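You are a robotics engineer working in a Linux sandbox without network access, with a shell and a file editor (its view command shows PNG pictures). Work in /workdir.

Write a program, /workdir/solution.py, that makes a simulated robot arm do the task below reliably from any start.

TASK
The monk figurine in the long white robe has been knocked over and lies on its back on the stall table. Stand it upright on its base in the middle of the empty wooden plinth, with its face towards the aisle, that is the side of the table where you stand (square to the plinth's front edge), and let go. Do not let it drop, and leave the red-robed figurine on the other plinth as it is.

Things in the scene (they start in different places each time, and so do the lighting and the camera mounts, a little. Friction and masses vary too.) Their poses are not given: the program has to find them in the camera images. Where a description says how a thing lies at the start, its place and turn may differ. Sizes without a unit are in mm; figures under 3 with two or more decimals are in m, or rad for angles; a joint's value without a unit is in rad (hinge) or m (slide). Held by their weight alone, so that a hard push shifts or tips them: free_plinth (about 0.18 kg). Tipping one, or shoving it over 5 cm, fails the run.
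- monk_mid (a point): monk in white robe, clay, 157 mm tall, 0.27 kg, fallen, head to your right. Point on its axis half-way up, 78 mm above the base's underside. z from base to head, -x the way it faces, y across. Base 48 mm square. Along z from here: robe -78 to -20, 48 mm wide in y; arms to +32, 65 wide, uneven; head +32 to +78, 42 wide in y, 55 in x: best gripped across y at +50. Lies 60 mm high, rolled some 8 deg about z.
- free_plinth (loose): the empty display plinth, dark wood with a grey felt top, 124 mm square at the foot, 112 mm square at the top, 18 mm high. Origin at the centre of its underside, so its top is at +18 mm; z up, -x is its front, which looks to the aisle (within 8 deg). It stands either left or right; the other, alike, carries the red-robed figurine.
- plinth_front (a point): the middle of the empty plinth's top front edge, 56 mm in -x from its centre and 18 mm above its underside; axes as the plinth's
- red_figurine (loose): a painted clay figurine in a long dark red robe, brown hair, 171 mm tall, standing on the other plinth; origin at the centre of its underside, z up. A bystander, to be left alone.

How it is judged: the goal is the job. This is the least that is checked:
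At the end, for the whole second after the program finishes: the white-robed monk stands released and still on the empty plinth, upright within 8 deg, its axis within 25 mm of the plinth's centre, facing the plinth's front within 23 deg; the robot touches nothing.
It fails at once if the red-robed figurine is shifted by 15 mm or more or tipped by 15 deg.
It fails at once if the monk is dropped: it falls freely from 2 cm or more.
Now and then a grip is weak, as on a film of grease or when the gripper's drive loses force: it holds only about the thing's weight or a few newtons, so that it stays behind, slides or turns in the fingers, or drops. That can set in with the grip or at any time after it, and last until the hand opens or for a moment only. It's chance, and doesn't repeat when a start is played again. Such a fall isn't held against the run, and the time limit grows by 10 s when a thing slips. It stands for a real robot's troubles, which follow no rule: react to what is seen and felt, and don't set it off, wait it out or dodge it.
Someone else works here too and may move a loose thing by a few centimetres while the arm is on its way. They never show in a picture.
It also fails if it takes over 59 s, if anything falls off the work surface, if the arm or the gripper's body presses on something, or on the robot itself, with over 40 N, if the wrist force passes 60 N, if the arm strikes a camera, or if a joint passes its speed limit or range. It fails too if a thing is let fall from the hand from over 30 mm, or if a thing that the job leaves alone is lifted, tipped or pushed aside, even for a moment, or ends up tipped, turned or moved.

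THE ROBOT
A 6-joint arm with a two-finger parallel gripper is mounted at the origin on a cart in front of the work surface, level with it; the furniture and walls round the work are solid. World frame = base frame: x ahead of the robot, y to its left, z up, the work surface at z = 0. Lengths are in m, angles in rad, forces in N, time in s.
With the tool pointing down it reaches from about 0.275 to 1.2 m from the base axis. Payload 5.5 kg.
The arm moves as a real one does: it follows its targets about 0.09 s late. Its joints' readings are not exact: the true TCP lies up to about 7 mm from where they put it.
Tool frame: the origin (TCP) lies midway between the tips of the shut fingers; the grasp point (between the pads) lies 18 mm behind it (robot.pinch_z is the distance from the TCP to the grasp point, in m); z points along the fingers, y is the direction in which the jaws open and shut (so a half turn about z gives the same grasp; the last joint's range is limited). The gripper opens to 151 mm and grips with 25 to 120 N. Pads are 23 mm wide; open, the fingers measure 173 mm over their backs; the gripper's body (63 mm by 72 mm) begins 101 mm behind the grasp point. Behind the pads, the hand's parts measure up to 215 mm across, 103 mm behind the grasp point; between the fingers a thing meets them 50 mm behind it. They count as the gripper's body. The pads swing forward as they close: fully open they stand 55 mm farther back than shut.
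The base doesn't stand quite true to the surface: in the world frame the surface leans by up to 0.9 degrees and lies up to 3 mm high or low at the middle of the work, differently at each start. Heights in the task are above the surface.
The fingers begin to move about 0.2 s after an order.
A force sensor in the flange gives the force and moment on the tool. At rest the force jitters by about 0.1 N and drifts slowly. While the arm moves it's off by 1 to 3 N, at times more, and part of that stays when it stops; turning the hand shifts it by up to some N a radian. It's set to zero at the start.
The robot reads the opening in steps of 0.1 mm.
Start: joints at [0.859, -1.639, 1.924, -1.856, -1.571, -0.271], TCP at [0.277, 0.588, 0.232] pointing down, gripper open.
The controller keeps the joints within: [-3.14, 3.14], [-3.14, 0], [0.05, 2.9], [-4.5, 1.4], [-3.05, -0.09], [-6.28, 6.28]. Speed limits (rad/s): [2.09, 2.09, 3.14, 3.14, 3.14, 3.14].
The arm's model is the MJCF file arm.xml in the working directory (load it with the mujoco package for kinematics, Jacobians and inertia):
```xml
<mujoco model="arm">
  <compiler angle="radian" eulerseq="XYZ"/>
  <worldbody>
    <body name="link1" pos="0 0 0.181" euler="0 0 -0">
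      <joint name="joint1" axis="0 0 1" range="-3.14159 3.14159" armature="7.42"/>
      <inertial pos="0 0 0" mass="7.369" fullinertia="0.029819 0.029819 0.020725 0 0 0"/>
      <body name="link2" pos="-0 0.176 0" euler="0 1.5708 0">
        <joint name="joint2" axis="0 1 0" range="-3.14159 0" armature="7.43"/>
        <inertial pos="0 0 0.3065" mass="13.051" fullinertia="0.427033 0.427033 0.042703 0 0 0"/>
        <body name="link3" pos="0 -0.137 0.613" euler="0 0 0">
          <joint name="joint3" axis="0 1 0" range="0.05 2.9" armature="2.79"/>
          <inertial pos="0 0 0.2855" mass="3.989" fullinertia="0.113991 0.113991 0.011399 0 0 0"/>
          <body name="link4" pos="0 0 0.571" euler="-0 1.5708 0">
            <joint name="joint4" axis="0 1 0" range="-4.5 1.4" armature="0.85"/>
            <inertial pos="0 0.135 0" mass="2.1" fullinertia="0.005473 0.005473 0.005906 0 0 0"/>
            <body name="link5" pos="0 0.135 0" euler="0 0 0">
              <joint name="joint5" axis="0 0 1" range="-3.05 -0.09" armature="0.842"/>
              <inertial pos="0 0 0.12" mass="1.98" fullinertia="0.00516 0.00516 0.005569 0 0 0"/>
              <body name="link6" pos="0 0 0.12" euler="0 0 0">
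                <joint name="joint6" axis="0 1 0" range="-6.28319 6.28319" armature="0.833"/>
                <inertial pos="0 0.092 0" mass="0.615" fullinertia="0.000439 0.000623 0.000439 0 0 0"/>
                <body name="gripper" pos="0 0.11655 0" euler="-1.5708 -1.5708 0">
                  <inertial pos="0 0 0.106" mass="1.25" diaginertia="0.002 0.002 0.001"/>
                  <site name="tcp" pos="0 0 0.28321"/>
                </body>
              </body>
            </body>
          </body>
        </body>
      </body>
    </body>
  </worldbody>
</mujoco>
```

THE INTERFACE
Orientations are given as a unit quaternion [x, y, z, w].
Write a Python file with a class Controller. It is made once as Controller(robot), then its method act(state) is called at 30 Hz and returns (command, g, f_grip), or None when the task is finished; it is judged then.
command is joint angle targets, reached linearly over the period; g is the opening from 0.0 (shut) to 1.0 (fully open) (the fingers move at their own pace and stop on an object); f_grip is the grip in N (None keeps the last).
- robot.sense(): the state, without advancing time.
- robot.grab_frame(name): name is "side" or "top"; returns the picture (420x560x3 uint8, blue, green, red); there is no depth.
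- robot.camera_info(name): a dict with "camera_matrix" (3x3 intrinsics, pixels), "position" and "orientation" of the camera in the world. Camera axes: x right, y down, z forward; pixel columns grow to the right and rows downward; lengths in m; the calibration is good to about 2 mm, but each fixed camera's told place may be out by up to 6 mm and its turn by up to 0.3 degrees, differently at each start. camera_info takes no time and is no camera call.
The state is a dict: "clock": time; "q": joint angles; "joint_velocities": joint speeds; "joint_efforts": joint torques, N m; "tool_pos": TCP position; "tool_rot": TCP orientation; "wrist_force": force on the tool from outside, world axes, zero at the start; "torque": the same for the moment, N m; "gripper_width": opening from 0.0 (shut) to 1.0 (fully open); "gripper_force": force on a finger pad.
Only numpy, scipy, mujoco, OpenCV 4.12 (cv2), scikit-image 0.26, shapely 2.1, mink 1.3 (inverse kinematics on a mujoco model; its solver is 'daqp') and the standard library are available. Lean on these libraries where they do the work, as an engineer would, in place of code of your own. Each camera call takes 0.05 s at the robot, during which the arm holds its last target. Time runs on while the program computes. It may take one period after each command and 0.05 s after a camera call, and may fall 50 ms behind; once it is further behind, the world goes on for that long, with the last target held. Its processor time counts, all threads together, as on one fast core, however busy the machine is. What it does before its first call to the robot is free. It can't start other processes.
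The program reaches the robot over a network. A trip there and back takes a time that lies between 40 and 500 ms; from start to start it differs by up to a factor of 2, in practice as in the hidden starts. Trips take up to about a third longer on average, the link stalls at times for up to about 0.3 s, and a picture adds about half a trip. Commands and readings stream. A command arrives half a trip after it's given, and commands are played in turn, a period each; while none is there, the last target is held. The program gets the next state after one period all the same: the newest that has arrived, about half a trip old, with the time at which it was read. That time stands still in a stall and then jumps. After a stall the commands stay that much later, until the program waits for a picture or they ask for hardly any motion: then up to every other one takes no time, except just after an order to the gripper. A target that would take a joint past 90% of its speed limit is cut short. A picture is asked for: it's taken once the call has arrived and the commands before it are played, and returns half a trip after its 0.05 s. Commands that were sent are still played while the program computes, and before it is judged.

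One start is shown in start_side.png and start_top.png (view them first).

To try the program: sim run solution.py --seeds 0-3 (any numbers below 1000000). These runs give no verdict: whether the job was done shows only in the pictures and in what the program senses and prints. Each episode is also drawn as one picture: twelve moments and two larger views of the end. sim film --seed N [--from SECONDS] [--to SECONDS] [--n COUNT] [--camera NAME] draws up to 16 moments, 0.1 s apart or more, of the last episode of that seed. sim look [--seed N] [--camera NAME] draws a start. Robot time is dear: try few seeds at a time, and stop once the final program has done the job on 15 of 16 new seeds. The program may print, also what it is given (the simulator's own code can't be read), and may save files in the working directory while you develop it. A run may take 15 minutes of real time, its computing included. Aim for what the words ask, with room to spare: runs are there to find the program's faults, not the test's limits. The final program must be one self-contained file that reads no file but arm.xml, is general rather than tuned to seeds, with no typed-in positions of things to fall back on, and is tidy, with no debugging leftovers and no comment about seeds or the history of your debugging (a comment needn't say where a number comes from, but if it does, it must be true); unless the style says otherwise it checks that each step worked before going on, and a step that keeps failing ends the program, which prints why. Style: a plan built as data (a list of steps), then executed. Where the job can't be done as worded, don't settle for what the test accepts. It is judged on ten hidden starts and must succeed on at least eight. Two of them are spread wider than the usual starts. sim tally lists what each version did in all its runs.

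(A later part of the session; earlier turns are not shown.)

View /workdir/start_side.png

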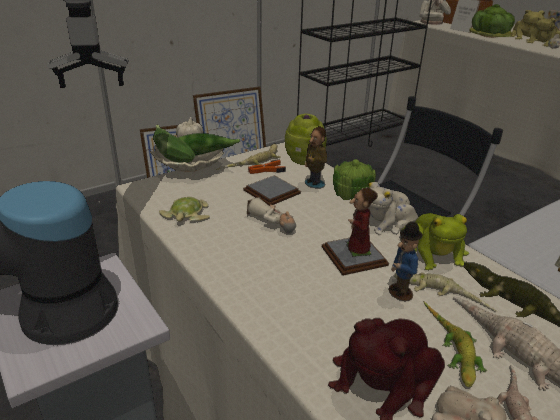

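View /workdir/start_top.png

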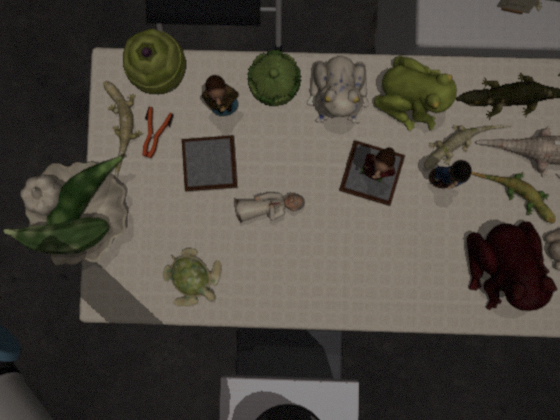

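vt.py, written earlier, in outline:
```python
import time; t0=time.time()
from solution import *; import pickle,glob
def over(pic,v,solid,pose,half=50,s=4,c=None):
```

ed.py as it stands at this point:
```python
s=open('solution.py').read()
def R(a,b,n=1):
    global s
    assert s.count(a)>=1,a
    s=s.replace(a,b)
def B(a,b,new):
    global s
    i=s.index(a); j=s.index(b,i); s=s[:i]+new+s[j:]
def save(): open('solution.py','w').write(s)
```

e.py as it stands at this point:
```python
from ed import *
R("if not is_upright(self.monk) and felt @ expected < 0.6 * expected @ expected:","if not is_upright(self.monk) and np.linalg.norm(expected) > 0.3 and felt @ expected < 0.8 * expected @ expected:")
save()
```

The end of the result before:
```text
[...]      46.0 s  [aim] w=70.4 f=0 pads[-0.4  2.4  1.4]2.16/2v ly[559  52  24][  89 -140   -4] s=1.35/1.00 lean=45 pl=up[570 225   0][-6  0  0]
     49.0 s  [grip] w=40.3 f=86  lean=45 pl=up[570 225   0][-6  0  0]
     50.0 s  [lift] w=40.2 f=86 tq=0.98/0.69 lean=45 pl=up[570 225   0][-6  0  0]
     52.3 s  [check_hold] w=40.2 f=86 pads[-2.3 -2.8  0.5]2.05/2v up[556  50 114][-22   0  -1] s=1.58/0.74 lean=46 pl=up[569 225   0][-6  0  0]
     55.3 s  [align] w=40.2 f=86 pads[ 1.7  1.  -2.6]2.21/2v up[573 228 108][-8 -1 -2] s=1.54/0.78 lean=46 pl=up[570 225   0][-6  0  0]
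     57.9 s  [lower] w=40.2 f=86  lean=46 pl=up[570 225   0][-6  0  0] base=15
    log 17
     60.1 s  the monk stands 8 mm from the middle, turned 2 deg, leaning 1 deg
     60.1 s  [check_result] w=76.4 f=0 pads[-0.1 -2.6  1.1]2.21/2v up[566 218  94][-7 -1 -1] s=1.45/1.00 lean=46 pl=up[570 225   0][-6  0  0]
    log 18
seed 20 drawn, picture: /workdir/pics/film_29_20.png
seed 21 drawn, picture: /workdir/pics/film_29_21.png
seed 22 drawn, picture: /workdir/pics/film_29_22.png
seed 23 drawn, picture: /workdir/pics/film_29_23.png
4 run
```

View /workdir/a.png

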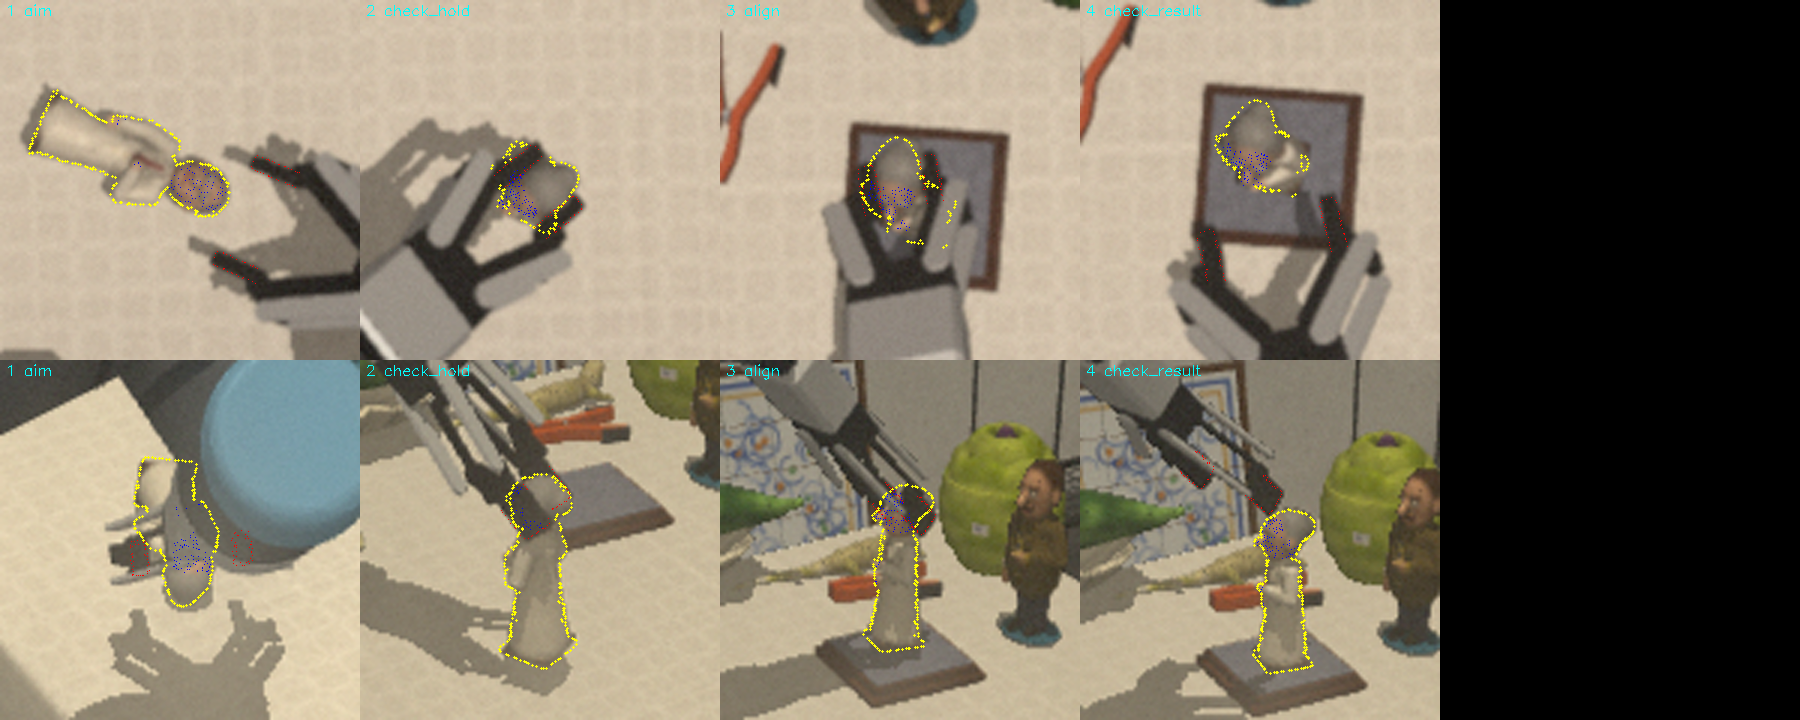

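```bash
cd /workdir; python lg.py s 14 '[1,2,4,5,7]'; cp a.png b.png; python lg.py s 15 '[2,3,4,6,7,8,9,10,11]'; cp a.png c.png;  python lg.py s 16; python -c "
import cv2,numpy as np
cv2.imwrite('b.png',np.vstack([cv2.imread('b.png'),cv2.imread('c.png')]))"
```

View /workdir/b.png

View /workdir/a.png

```text
import 0.8442912101745605
import 0.8066911697387695
import 0.7841942310333252
```

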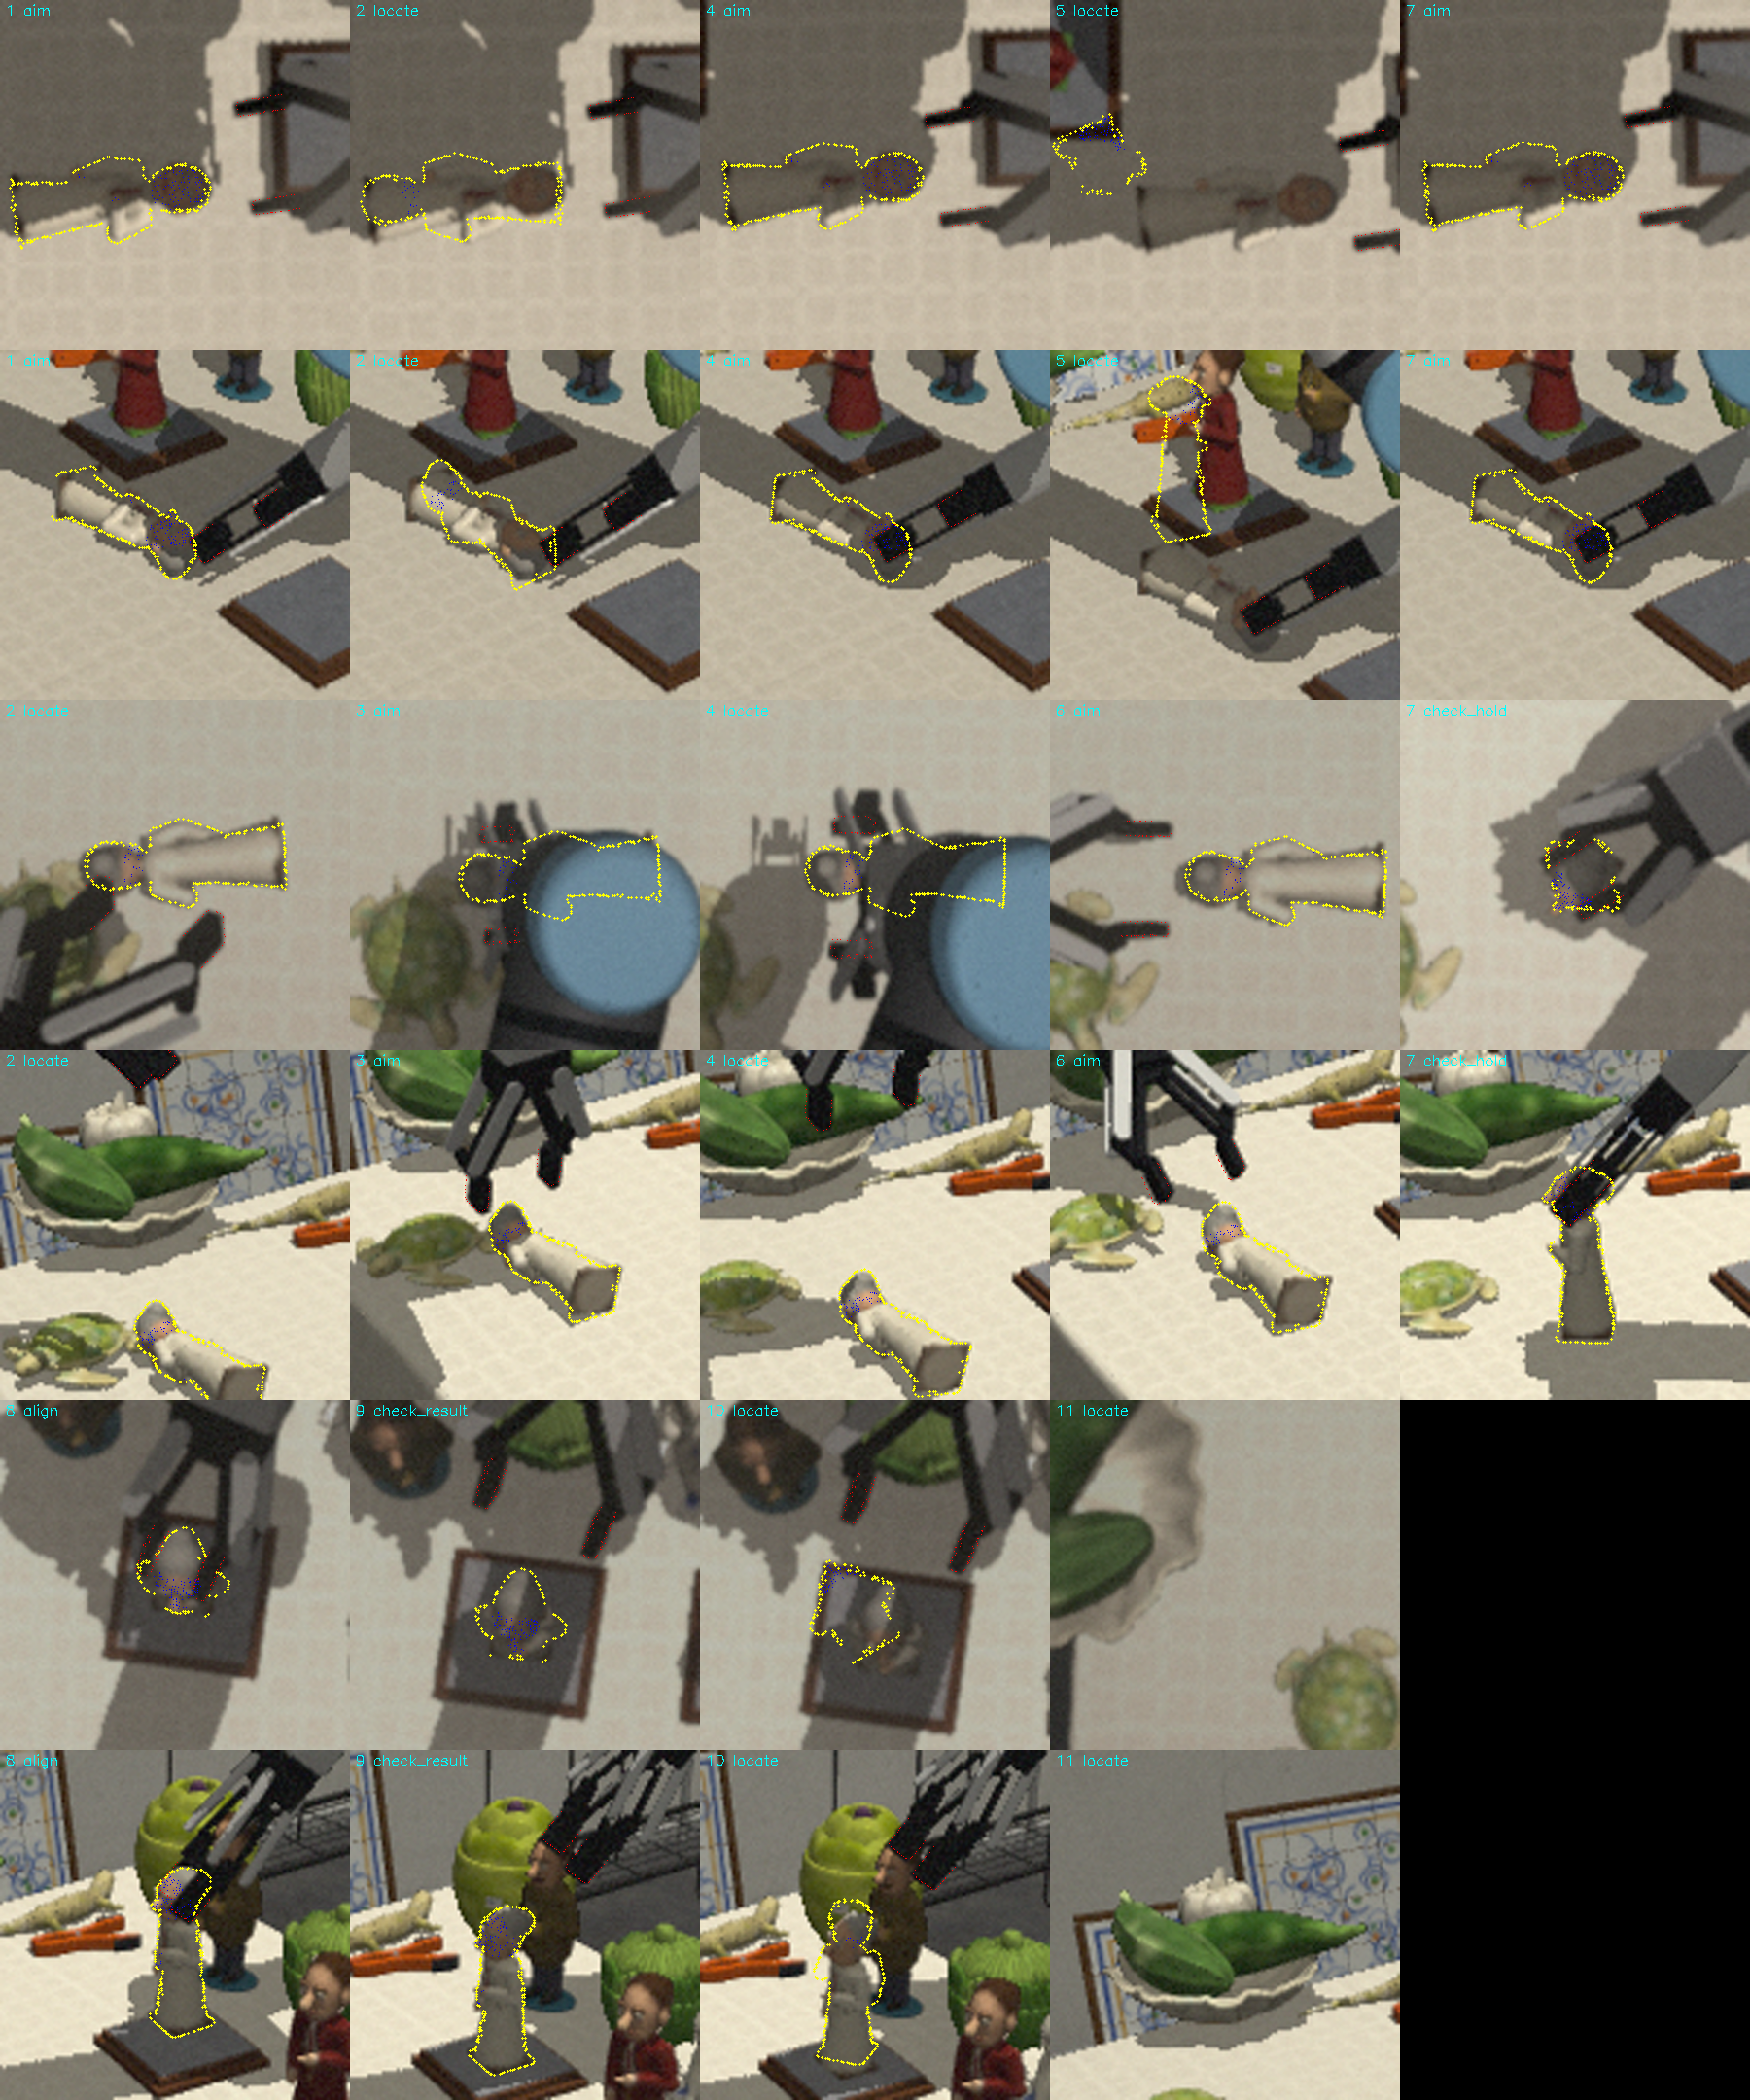

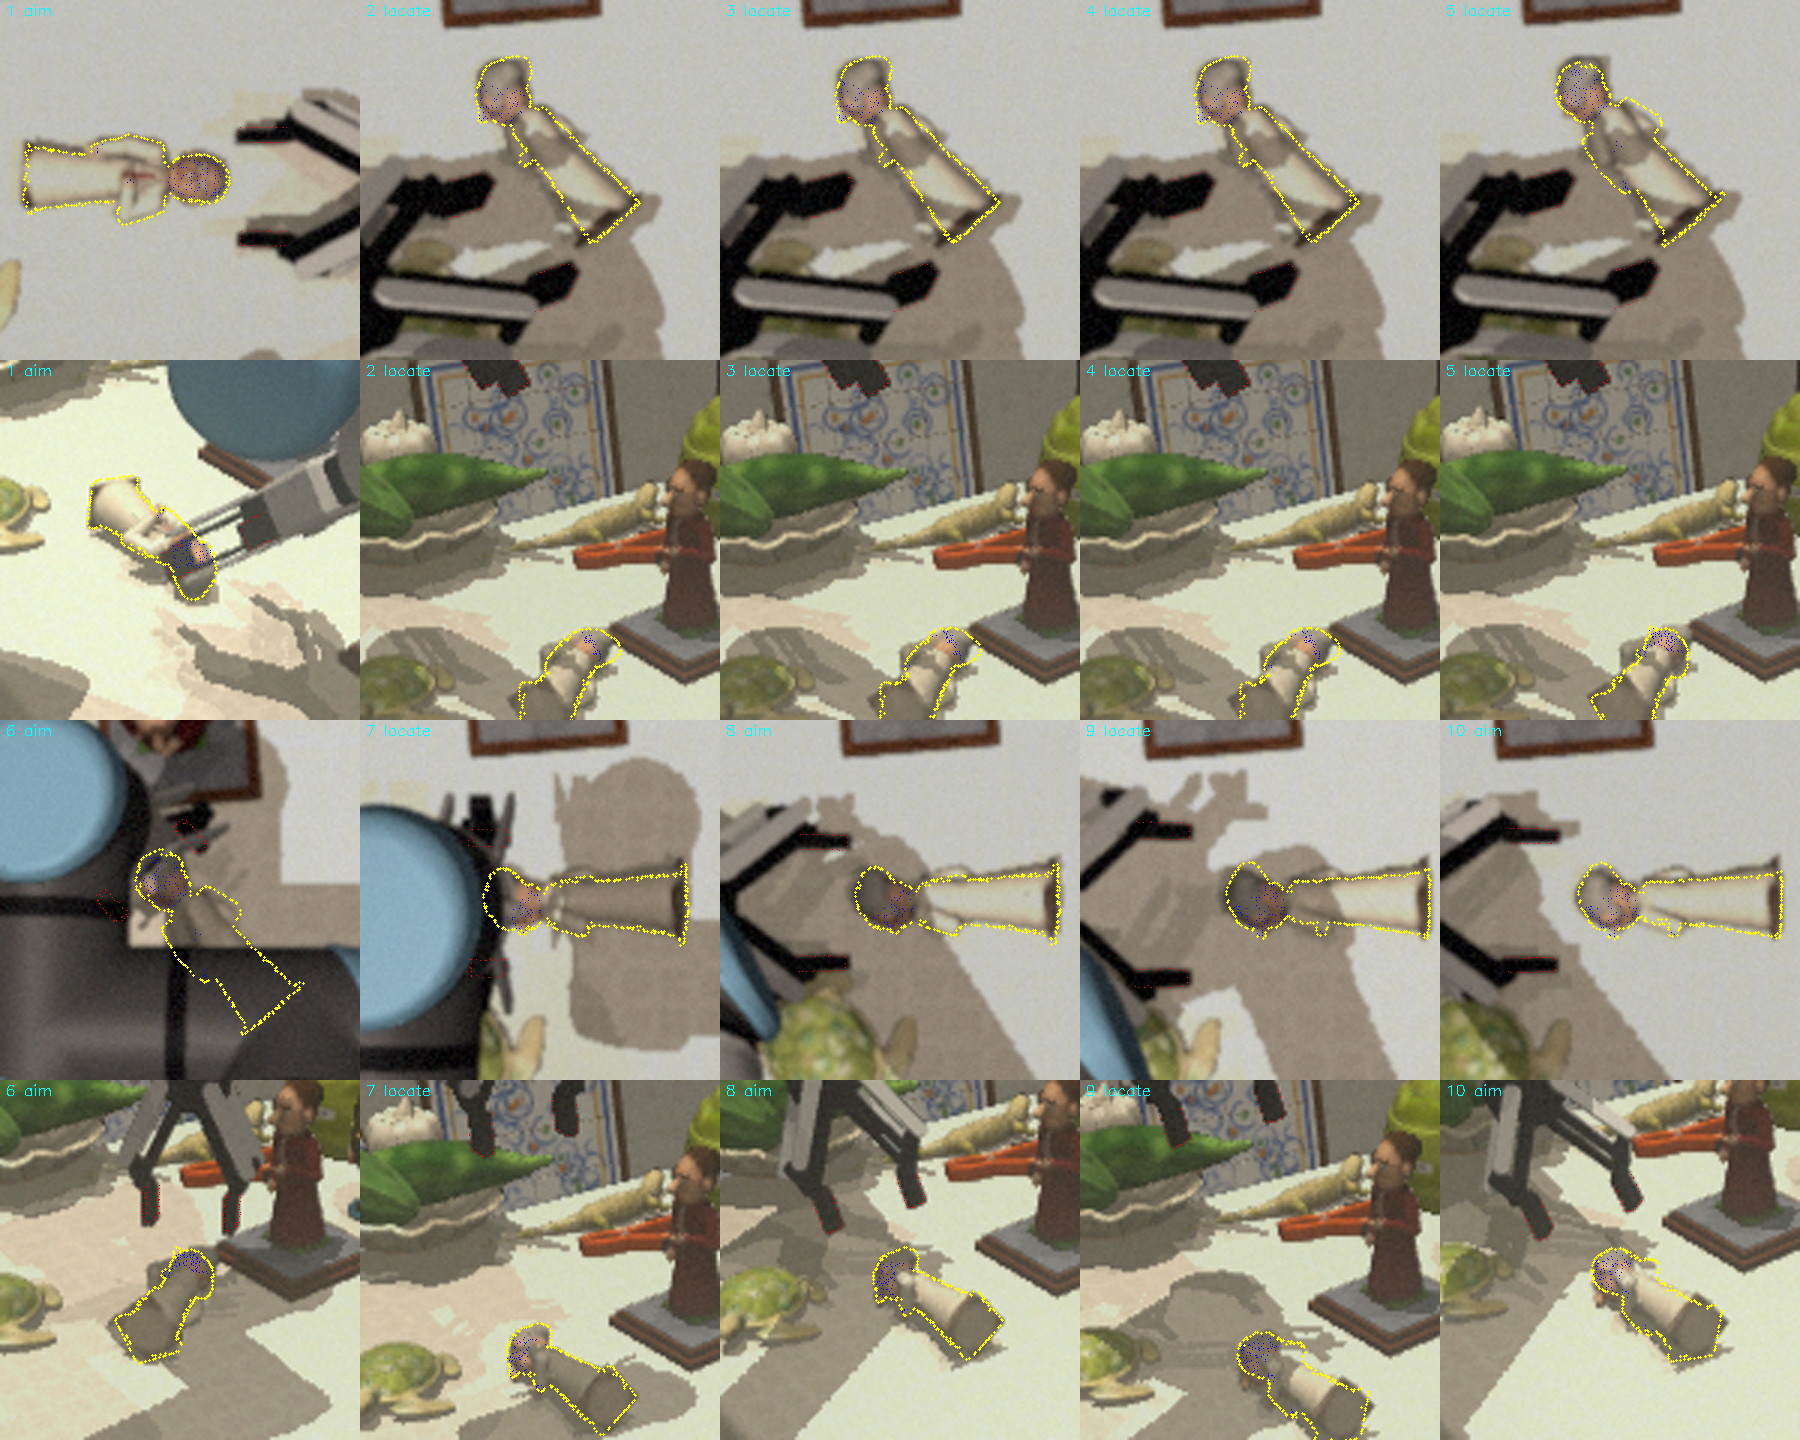

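```bash
cd /workdir; cat > ev.py <<'E'
from vt import *; import sys
from multiprocessing import Pool
A=Arm()
def views(pics,i,subject):
    p=pics[i]; A.bias=pics[min(i+1,len(pics)-1)]['bias']
    V=[View(p[n],p[n+'_info'],pics[-1]['off']*(n=='side')) for n in('top','side')]
    for v in V: v.hide(A.all_balls(p['st']['q'],p['st']['gripper_width']*.151),subject)
    return V
def job(a):
    k,i=a
    log,pics,fits=pickle.load(open(f'logs/{k}.pkl','rb'))
    F=[f for f in fits if f[0]==i]; P=Pose(*max(F,key=lambda f:f[2])[1])
    if k==14 and i in(2,5): P=Pose(*[f for f in fits if f[0]==3][0][1])
    if k==15 and i==10: P=Pose(*[f for f in fits if f[0]==9][-1][1])
    fr,rd=find_plinths(View(pics[0]['top'],pics[0]['top_info'],np.zeros(3)))
    V=views(pics,i,P.p)
    if hasattr(V[0],'rule_out_skin'):
        for v in V: v.rule_out_skin(np.vstack([x.pose.apply(PLINTH.points[PLINTH.paints==WOOD]) for x in(fr,rd)]))
    t=refine_monk(V,P); S=spots_near(P.p,.2); S=S[np.linalg.norm(S-rd.pose.p[:2],axis=1)>.06]
    t0=time.time(); g=find_monk_anyhow(V,S); t0=time.time()-t0; w=find_monk_anyhow(V,S[np.linalg.norm(S-P.p[:2],axis=1)>.12])
    return f"{k} {i} {pics[i]['tag']:12} true {t.score/t.seen:.2f} seen {t.seen:.2f} false {w.score/w.seen:.2f}/{w.seen:.2f} {'up' if is_upright(w.pose) else 'ly'} global d={np.linalg.norm(g.pose.p-P.p)*1e3:.0f} {rp(g.pose.R)} vs {rp(P.R)} {t0:.1f}s",t.score/t.seen,w.score
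J=[(14,i) for i in(0,1,2,4,5)]+[(15,i) for i in(0,2,3,4,6,9,10)]+[(16,i) for i in (2,3,4,7,8,9,10)]+[(12,0),(12,1),(12,4),(11,0),(11,1),(11,4),(10,4),(9,4),(13,5),(18,3),(18,5),(18,6),(18,7)]
with Pool(4) as p: r=p.map(job,J)
for x in r: print(x[0])
print(np.mean([x[1] for x in r]),np.mean([x[2] for x in r]))
E
OMP_NUM_THREADS=1 python ev.py
cat > e.py <<'E'
from ed import *
B("        skin = ramp(red","        dx, dy =",'''        level = cv2.morphologyEx(light, cv2.MORPH_CLOSE, np.ones((21, 21))).clip(-0.8, 0)     # of broad shadows
        local = light - level
        skin = ramp(red, 0.06 + 0.02 * level, 0.16 + 0.06 * level) * ramp(red, 0.65, 0.45) * ramp(local, -1.1, -0.8)
        grey = ramp(np.abs(red), 0.16, 0.08) * ramp(self.yellow, 0.40, 0.25)
        paints = [grey * ramp(local, -1.0, -0.6),
                  grey * ramp(light - 0.7 * level, -0.5, -0.1),
                  skin,
                  grey * ramp(local, -1.3, -0.9) * ramp(light, -0.05, -0.25),
                  ramp(light - 0.5 * level, -0.3, -0.7),
                  ramp(light, -0.25, -0.55) * ramp(red, 0.0, 0.15),
                  grey * ramp(light, -0.1, -0.3),
                  ramp(light, -0.7, -1.4)]
''')
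R("    def not_cloth(",'''    def rule_out_skin(self, points):
        """Keep reddish things at known places from passing for the monk's face."""
        mask = np.zeros(self.hidden.shape, np.uint8)
        mask[self.pixels(points)] = 1
        where = cv2.dilate(mask, np.ones((3, 3))).astype(bool) & ~self.hidden
        self.maps[SKIN, where] = np.minimum(self.maps[SKIN, where], 0.1)

    def not_cloth(''')
R("    return best_of([find_monk(views, down, spots, 6, 3 * DEG), find_monk(views, up, spots, 3)])",'''    fit = best_of([find_monk(views, down, spots, 5, 3 * DEG), find_monk(views, up, spots, 3)])
    if is_upright(fit.pose):
        return fit
    rolled = [Pose(fit.pose.R @ turn(UP, roll * DEG), fit.pose.p) for roll in range(0, 360, 30)]
    best = best_of(refine_monk(views, pose, 2 * DEG, 4) for pose in rolled)
    return best_of([fit, refine_monk(views, best.pose, 2 * DEG)])''')
save()
E
python e.py; OMP_NUM_THREADS=1 python ev.py
```

```text
import 1.0192432403564453
14 0 survey       true 1.43 seen 1.00 false 0.80/1.00 up global d=1 [-83.4 -11.9   4.7] vs [-82.4 -12.8   3.4] 1.0s
14 1 aim          true 0.71 seen 0.99 false 1.41/0.44 up global d=4 [-86.3   7.2  -2.2] vs [-82.3 -12.8   3.4] 1.0s
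14 2 locate       true 0.72 seen 0.99 false 1.36/0.44 up global d=7 [ 91.1 174.5   1.2] vs [-82.7 -13.    4.1] 0.9s
14 4 aim          true 0.70 seen 0.87 false 0.71/1.00 up global d=153 [-106.4 -155.1    3.4] vs [-84.5 -13.    4.1] 0.9s
14 5 locate       true 0.71 seen 0.89 false 0.74/1.00 up global d=143 [ -45.8 -148.2   89.1] vs [-82.7 -13.    4.1] 1.0s
15 0 survey       true 1.35 seen 1.00 false 0.68/1.00 up global d=2 [-96.8  -6.5   4.1] vs [-97.5  -9.1   3.3] 1.0s
15 2 locate       true 1.28 seen 0.97 false 0.71/1.00 up global d=0 [  94.1 -168.3    1. ] vs [  94.1 -168.3    1. ] 0.9s
15 3 aim          true 1.12 seen 0.54 false 0.67/1.00 ly global d=165 [ 41.1 -92.4  88.2] vs [  94.2 -168.3    1. ] 1.0s
15 4 locate       true 1.31 seen 0.59 false 0.70/1.00 up global d=1 [  90.3 -160.6    0.8] vs [  90.7 -161.7    0.8] 1.0s
15 6 aim          true 1.27 seen 1.00 false 0.94/0.85 ly global d=1 [  88.7 -171.     2.3] vs [  88.7 -166.4    1. ] 1.0s
15 9 check_result true 0.82 seen 1.00 false 1.03/0.82 ly global d=32 [  23.7 -170.    87.6] vs [-92.8  86.3  89. ] 0.9s
15 10 locate       true 0.80 seen 1.00 false 0.91/0.85 ly global d=32 [  29.8 -177.9   86.9] vs [-92.8  86.3  89. ] 0.9s
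16 2 locate       true 1.31 seen 1.00 false 0.67/1.00 ly global d=0 [ 41.5 -91.4  -5.6] vs [ 41.5 -91.4  -5.6] 0.9s
16 3 locate       true 1.30 seen 1.00 false 0.68/0.94 up global d=0 [ 41.6 -87.6  -4.7] vs [ 41.6 -87.6  -4.7] 1.0s
16 4 locate       true 1.26 seen 1.00 false 0.65/1.00 ly global d=0 [ 41.9 -88.3  -4.7] vs [ 41.9 -88.3  -4.7] 1.0s
16 7 locate       true 1.28 seen 0.79 false 0.87/1.00 up global d=0 [  90.1 -122.2   -5.7] vs [  90.1 -122.2   -5.7] 1.0s
16 8 aim          true 1.38 seen 1.00 false 0.89/1.00 up global d=2 [  89.6 -119.3   -3.2] vs [  89.7 -122.2   -5.7] 0.9s
16 9 locate       true 1.22 seen 1.00 false 0.91/1.00 up global d=0 [ 89.7 -77.8  -1.6] vs [ 89.7 -77.8  -1.6] 0.9s
16 10 aim          true 1.35 seen 1.00 false 0.83/1.00 up global d=2 [  89.6 -117.2   -4.2] vs [ 89.3 -77.8  -1.6] 0.9s
12 0 survey       true 1.08 seen 1.00 false 0.51/1.00 up global d=1 [-114.6  -11.5    1.4] vs [-114.5  -12.2    2. ] 1.0s
12 1 aim          true 1.28 seen 0.61 false 0.50/1.00 up global d=4 [-114.2   -6.6   -0.7] vs [-114.3  -12.2    2. ] 0.9s
12 4 check_result true 1.23 seen 1.00 false 0.78/1.00 ly global d=0 [-100.7   87.2   89.6] vs [-98.5  84.5  89.5] 0.9s
11 0 survey       true 1.21 seen 1.00 false 0.75/1.00 up global d=0 [-89.3  -7.5   2.1] vs [-89.3  -9.    1.9] 0.9s
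11 1 aim          true 1.19 seen 0.84 false 0.83/0.96 up global d=0 [-89.2  -8.    1.2] vs [-89.3  -9.    1.9] 1.0s
11 4 check_result true 1.45 seen 1.00 false 0.79/1.00 ly global d=0 [-139.4  134.4   89.2] vs [-145.   139.6   89.2] 0.9s
10 4 check_result true 1.27 seen 0.98 false 0.79/1.00 ly global d=1 [ 157.7 -160.6   89.2] vs [ 108.1 -112.9   89.2] 1.0s
9 4 check_result true 1.53 seen 1.00 false 0.77/1.00 ly global d=1 [-39.1  34.3  89.2] vs [-74.5  69.2  88.7] 1.0s
13 5 check_result true 1.45 seen 1.00 false 0.88/0.90 up global d=1 [-76.8  79.9  88.8] vs [-73.5  76.3  88.8] 0.9s
18 3 locate       true 1.46 seen 0.65 false 0.79/1.00 up global d=0 [-91.7 -12.7   3.4] vs [-91.7 -12.7   3.4] 1.0s
18 5 locate       true 1.34 seen 1.00 false 0.82/1.00 ly global d=0 [  24.3 -133.4   -5.7] vs [  24.3 -133.4   -5.7] 1.0s
18 6 aim          true 1.35 seen 0.56 false 0.86/0.93 up global d=191 [106.7 123.6  89.4] vs [  23.9 -133.4   -5.7] 1.0s
18 7 locate       true 1.26 seen 0.80 false 0.87/1.00 up global d=0 [  88.6 -139.6   -4.1] vs [  88.6 -139.6   -4.1] 1.0s
1.2011885613026925 0.7458013001249941
import 0.8726766109466553
14 0 survey       true 1.43 seen 1.00 false 0.78/1.00 ly global d=1 [-83.7 -13.5   4.8] vs [-82.4 -12.8   3.4] 1.1s
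14 1 aim          true 1.37 seen 0.99 false 0.77/1.00 up global d=3 [-82.8 -16.8   4.2] vs [-82.3 -12.8   3.4] 1.0s
14 2 locate       true 1.39 seen 0.99 false 0.79/1.00 up global d=2 [-83.  -16.6   4.2] vs [-82.7 -13.    4.1] 1.1s
14 4 aim          true 1.36 seen 0.89 false 0.86/1.00 ly global d=1 [-84.7  -6.5   1.1] vs [-84.5 -13.    4.1] 1.1s
14 5 locate       true 1.35 seen 0.90 false 0.83/1.00 ly global d=3 [-84.8  -5.3   2.1] vs [-82.7 -13.    4.1] 1.1s
15 0 survey       true 1.37 seen 1.00 false 0.64/1.00 ly global d=0 [-97.3  -9.7   4.3] vs [-97.5  -9.1   3.3] 1.1s
15 2 locate       true 1.32 seen 0.97 false 0.63/1.00 ly global d=1 [  95.  -162.4    1.4] vs [  94.1 -168.3    1. ] 1.0s
15 3 aim          true 1.23 seen 0.54 false 0.76/1.00 up global d=166 [ 17.9 -67.7  89.4] vs [  94.2 -168.3    1. ] 0.8s
15 4 locate       true 1.30 seen 0.59 false 0.65/1.00 ly global d=0 [  90.4 -161.     0.9] vs [  90.7 -161.7    0.8] 1.0s
15 6 aim          true 1.28 seen 1.00 false 0.95/0.82 ly global d=2 [  91.7 -158.6    1.5] vs [  88.7 -166.4    1. ] 0.9s
15 9 check_result true 1.21 seen 1.00 false 1.20/1.00 up global d=1 [-90.5  83.   88.3] vs [-92.8  86.3  89. ] 0.7s
15 10 locate       true 1.20 seen 1.00 false 1.18/1.00 up global d=1 [-90.4  83.   89. ] vs [-92.8  86.3  89. ] 0.8s
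16 2 locate       true 1.25 seen 1.00 false 0.95/1.00 up global d=4 [  41.  -131.6   -3.7] vs [ 41.5 -91.4  -5.6] 0.9s
16 3 locate       true 1.24 seen 1.00 false 0.93/1.00 up global d=4 [  40.7 -131.8   -3.6] vs [ 41.6 -87.6  -4.7] 0.9s
16 4 locate       true 1.25 seen 1.00 false 0.96/1.00 up global d=3 [  40.8 -130.4   -3.8] vs [ 41.9 -88.3  -4.7] 1.0s
16 7 locate       true 1.35 seen 0.80 false 0.88/1.00 up global d=166 [ -87.1 -162.3   87.2] vs [  90.1 -122.2   -5.7] 0.9s
16 8 aim          true 1.53 seen 1.00 false 0.86/1.00 up global d=2 [  89.6 -122.5   -3.2] vs [  89.7 -122.2   -5.7] 0.9s
16 9 locate       true 1.38 seen 1.00 false 0.90/1.00 up global d=1 [  90.3 -123.9   -4.1] vs [ 89.7 -77.8  -1.6] 0.9s
16 10 aim          true 1.34 seen 1.00 false 0.92/1.00 up global d=2 [  89.5 -129.    -4.3] vs [ 89.3 -77.8  -1.6] 0.9s
12 0 survey       true 1.08 seen 1.00 false 0.55/1.00 up global d=1 [-113.6  -12.6    1.9] vs [-114.5  -12.2    2. ] 0.8s
12 1 aim          true 1.26 seen 0.60 false 0.63/0.99 ly global d=3 [-113.9   -6.9   -0.9] vs [-114.3  -12.2    2. ] 0.9s
12 4 check_result true 1.13 seen 1.00 false 1.19/1.00 up global d=0 [-98.3  84.6  89.3] vs [-98.5  84.5  89.5] 0.7s
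11 0 survey       true 1.25 seen 1.00 false 0.83/1.00 up global d=0 [-89.3 -10.4   2.1] vs [-89.3  -9.    1.9] 1.0s
11 1 aim          true 1.21 seen 0.84 false 0.85/0.97 up global d=87 [-152.7   12.1   88.2] vs [-89.3  -9.    1.9] 1.0s
11 4 check_result true 1.40 seen 1.00 false 0.98/1.00 up global d=1 [-148.5  143.1   89.3] vs [-145.   139.6   89.2] 0.9s
10 4 check_result true 1.27 seen 0.99 false 0.90/1.00 up global d=2 [ 144.  -148.9   89.8] vs [ 108.1 -112.9   89.2] 0.9s
9 4 check_result true 1.44 seen 1.00 false 0.76/1.00 ly global d=1 [-24.8  18.7  89.1] vs [-74.5  69.2  88.7] 0.9s
13 5 check_result true 1.41 seen 1.00 false 0.92/0.89 up global d=2 [-58.   62.   88.9] vs [-73.5  76.3  88.8] 0.9s
18 3 locate       true 1.47 seen 0.65 false 0.90/1.00 ly global d=2 [-91.8 -10.7   3.6] vs [-91.7 -12.7   3.4] 1.1s
18 5 locate       true 1.33 seen 1.00 false 0.92/1.00 ly global d=1 [  24.3 -135.1   -4.9] vs [  24.3 -133.4   -5.7] 1.1s
18 6 aim          true 1.38 seen 0.56 false 0.96/0.98 ly global d=159 [53.7 79.7 11.5] vs [  23.9 -133.4   -5.7] 1.1s
18 7 locate       true 1.36 seen 0.81 false 0.96/1.00 ly global d=3 [  89.6 -134.7   -3.3] vs [  88.6 -139.6   -4.1] 1.1s
1.3169163194417683 0.8590850913822651
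```

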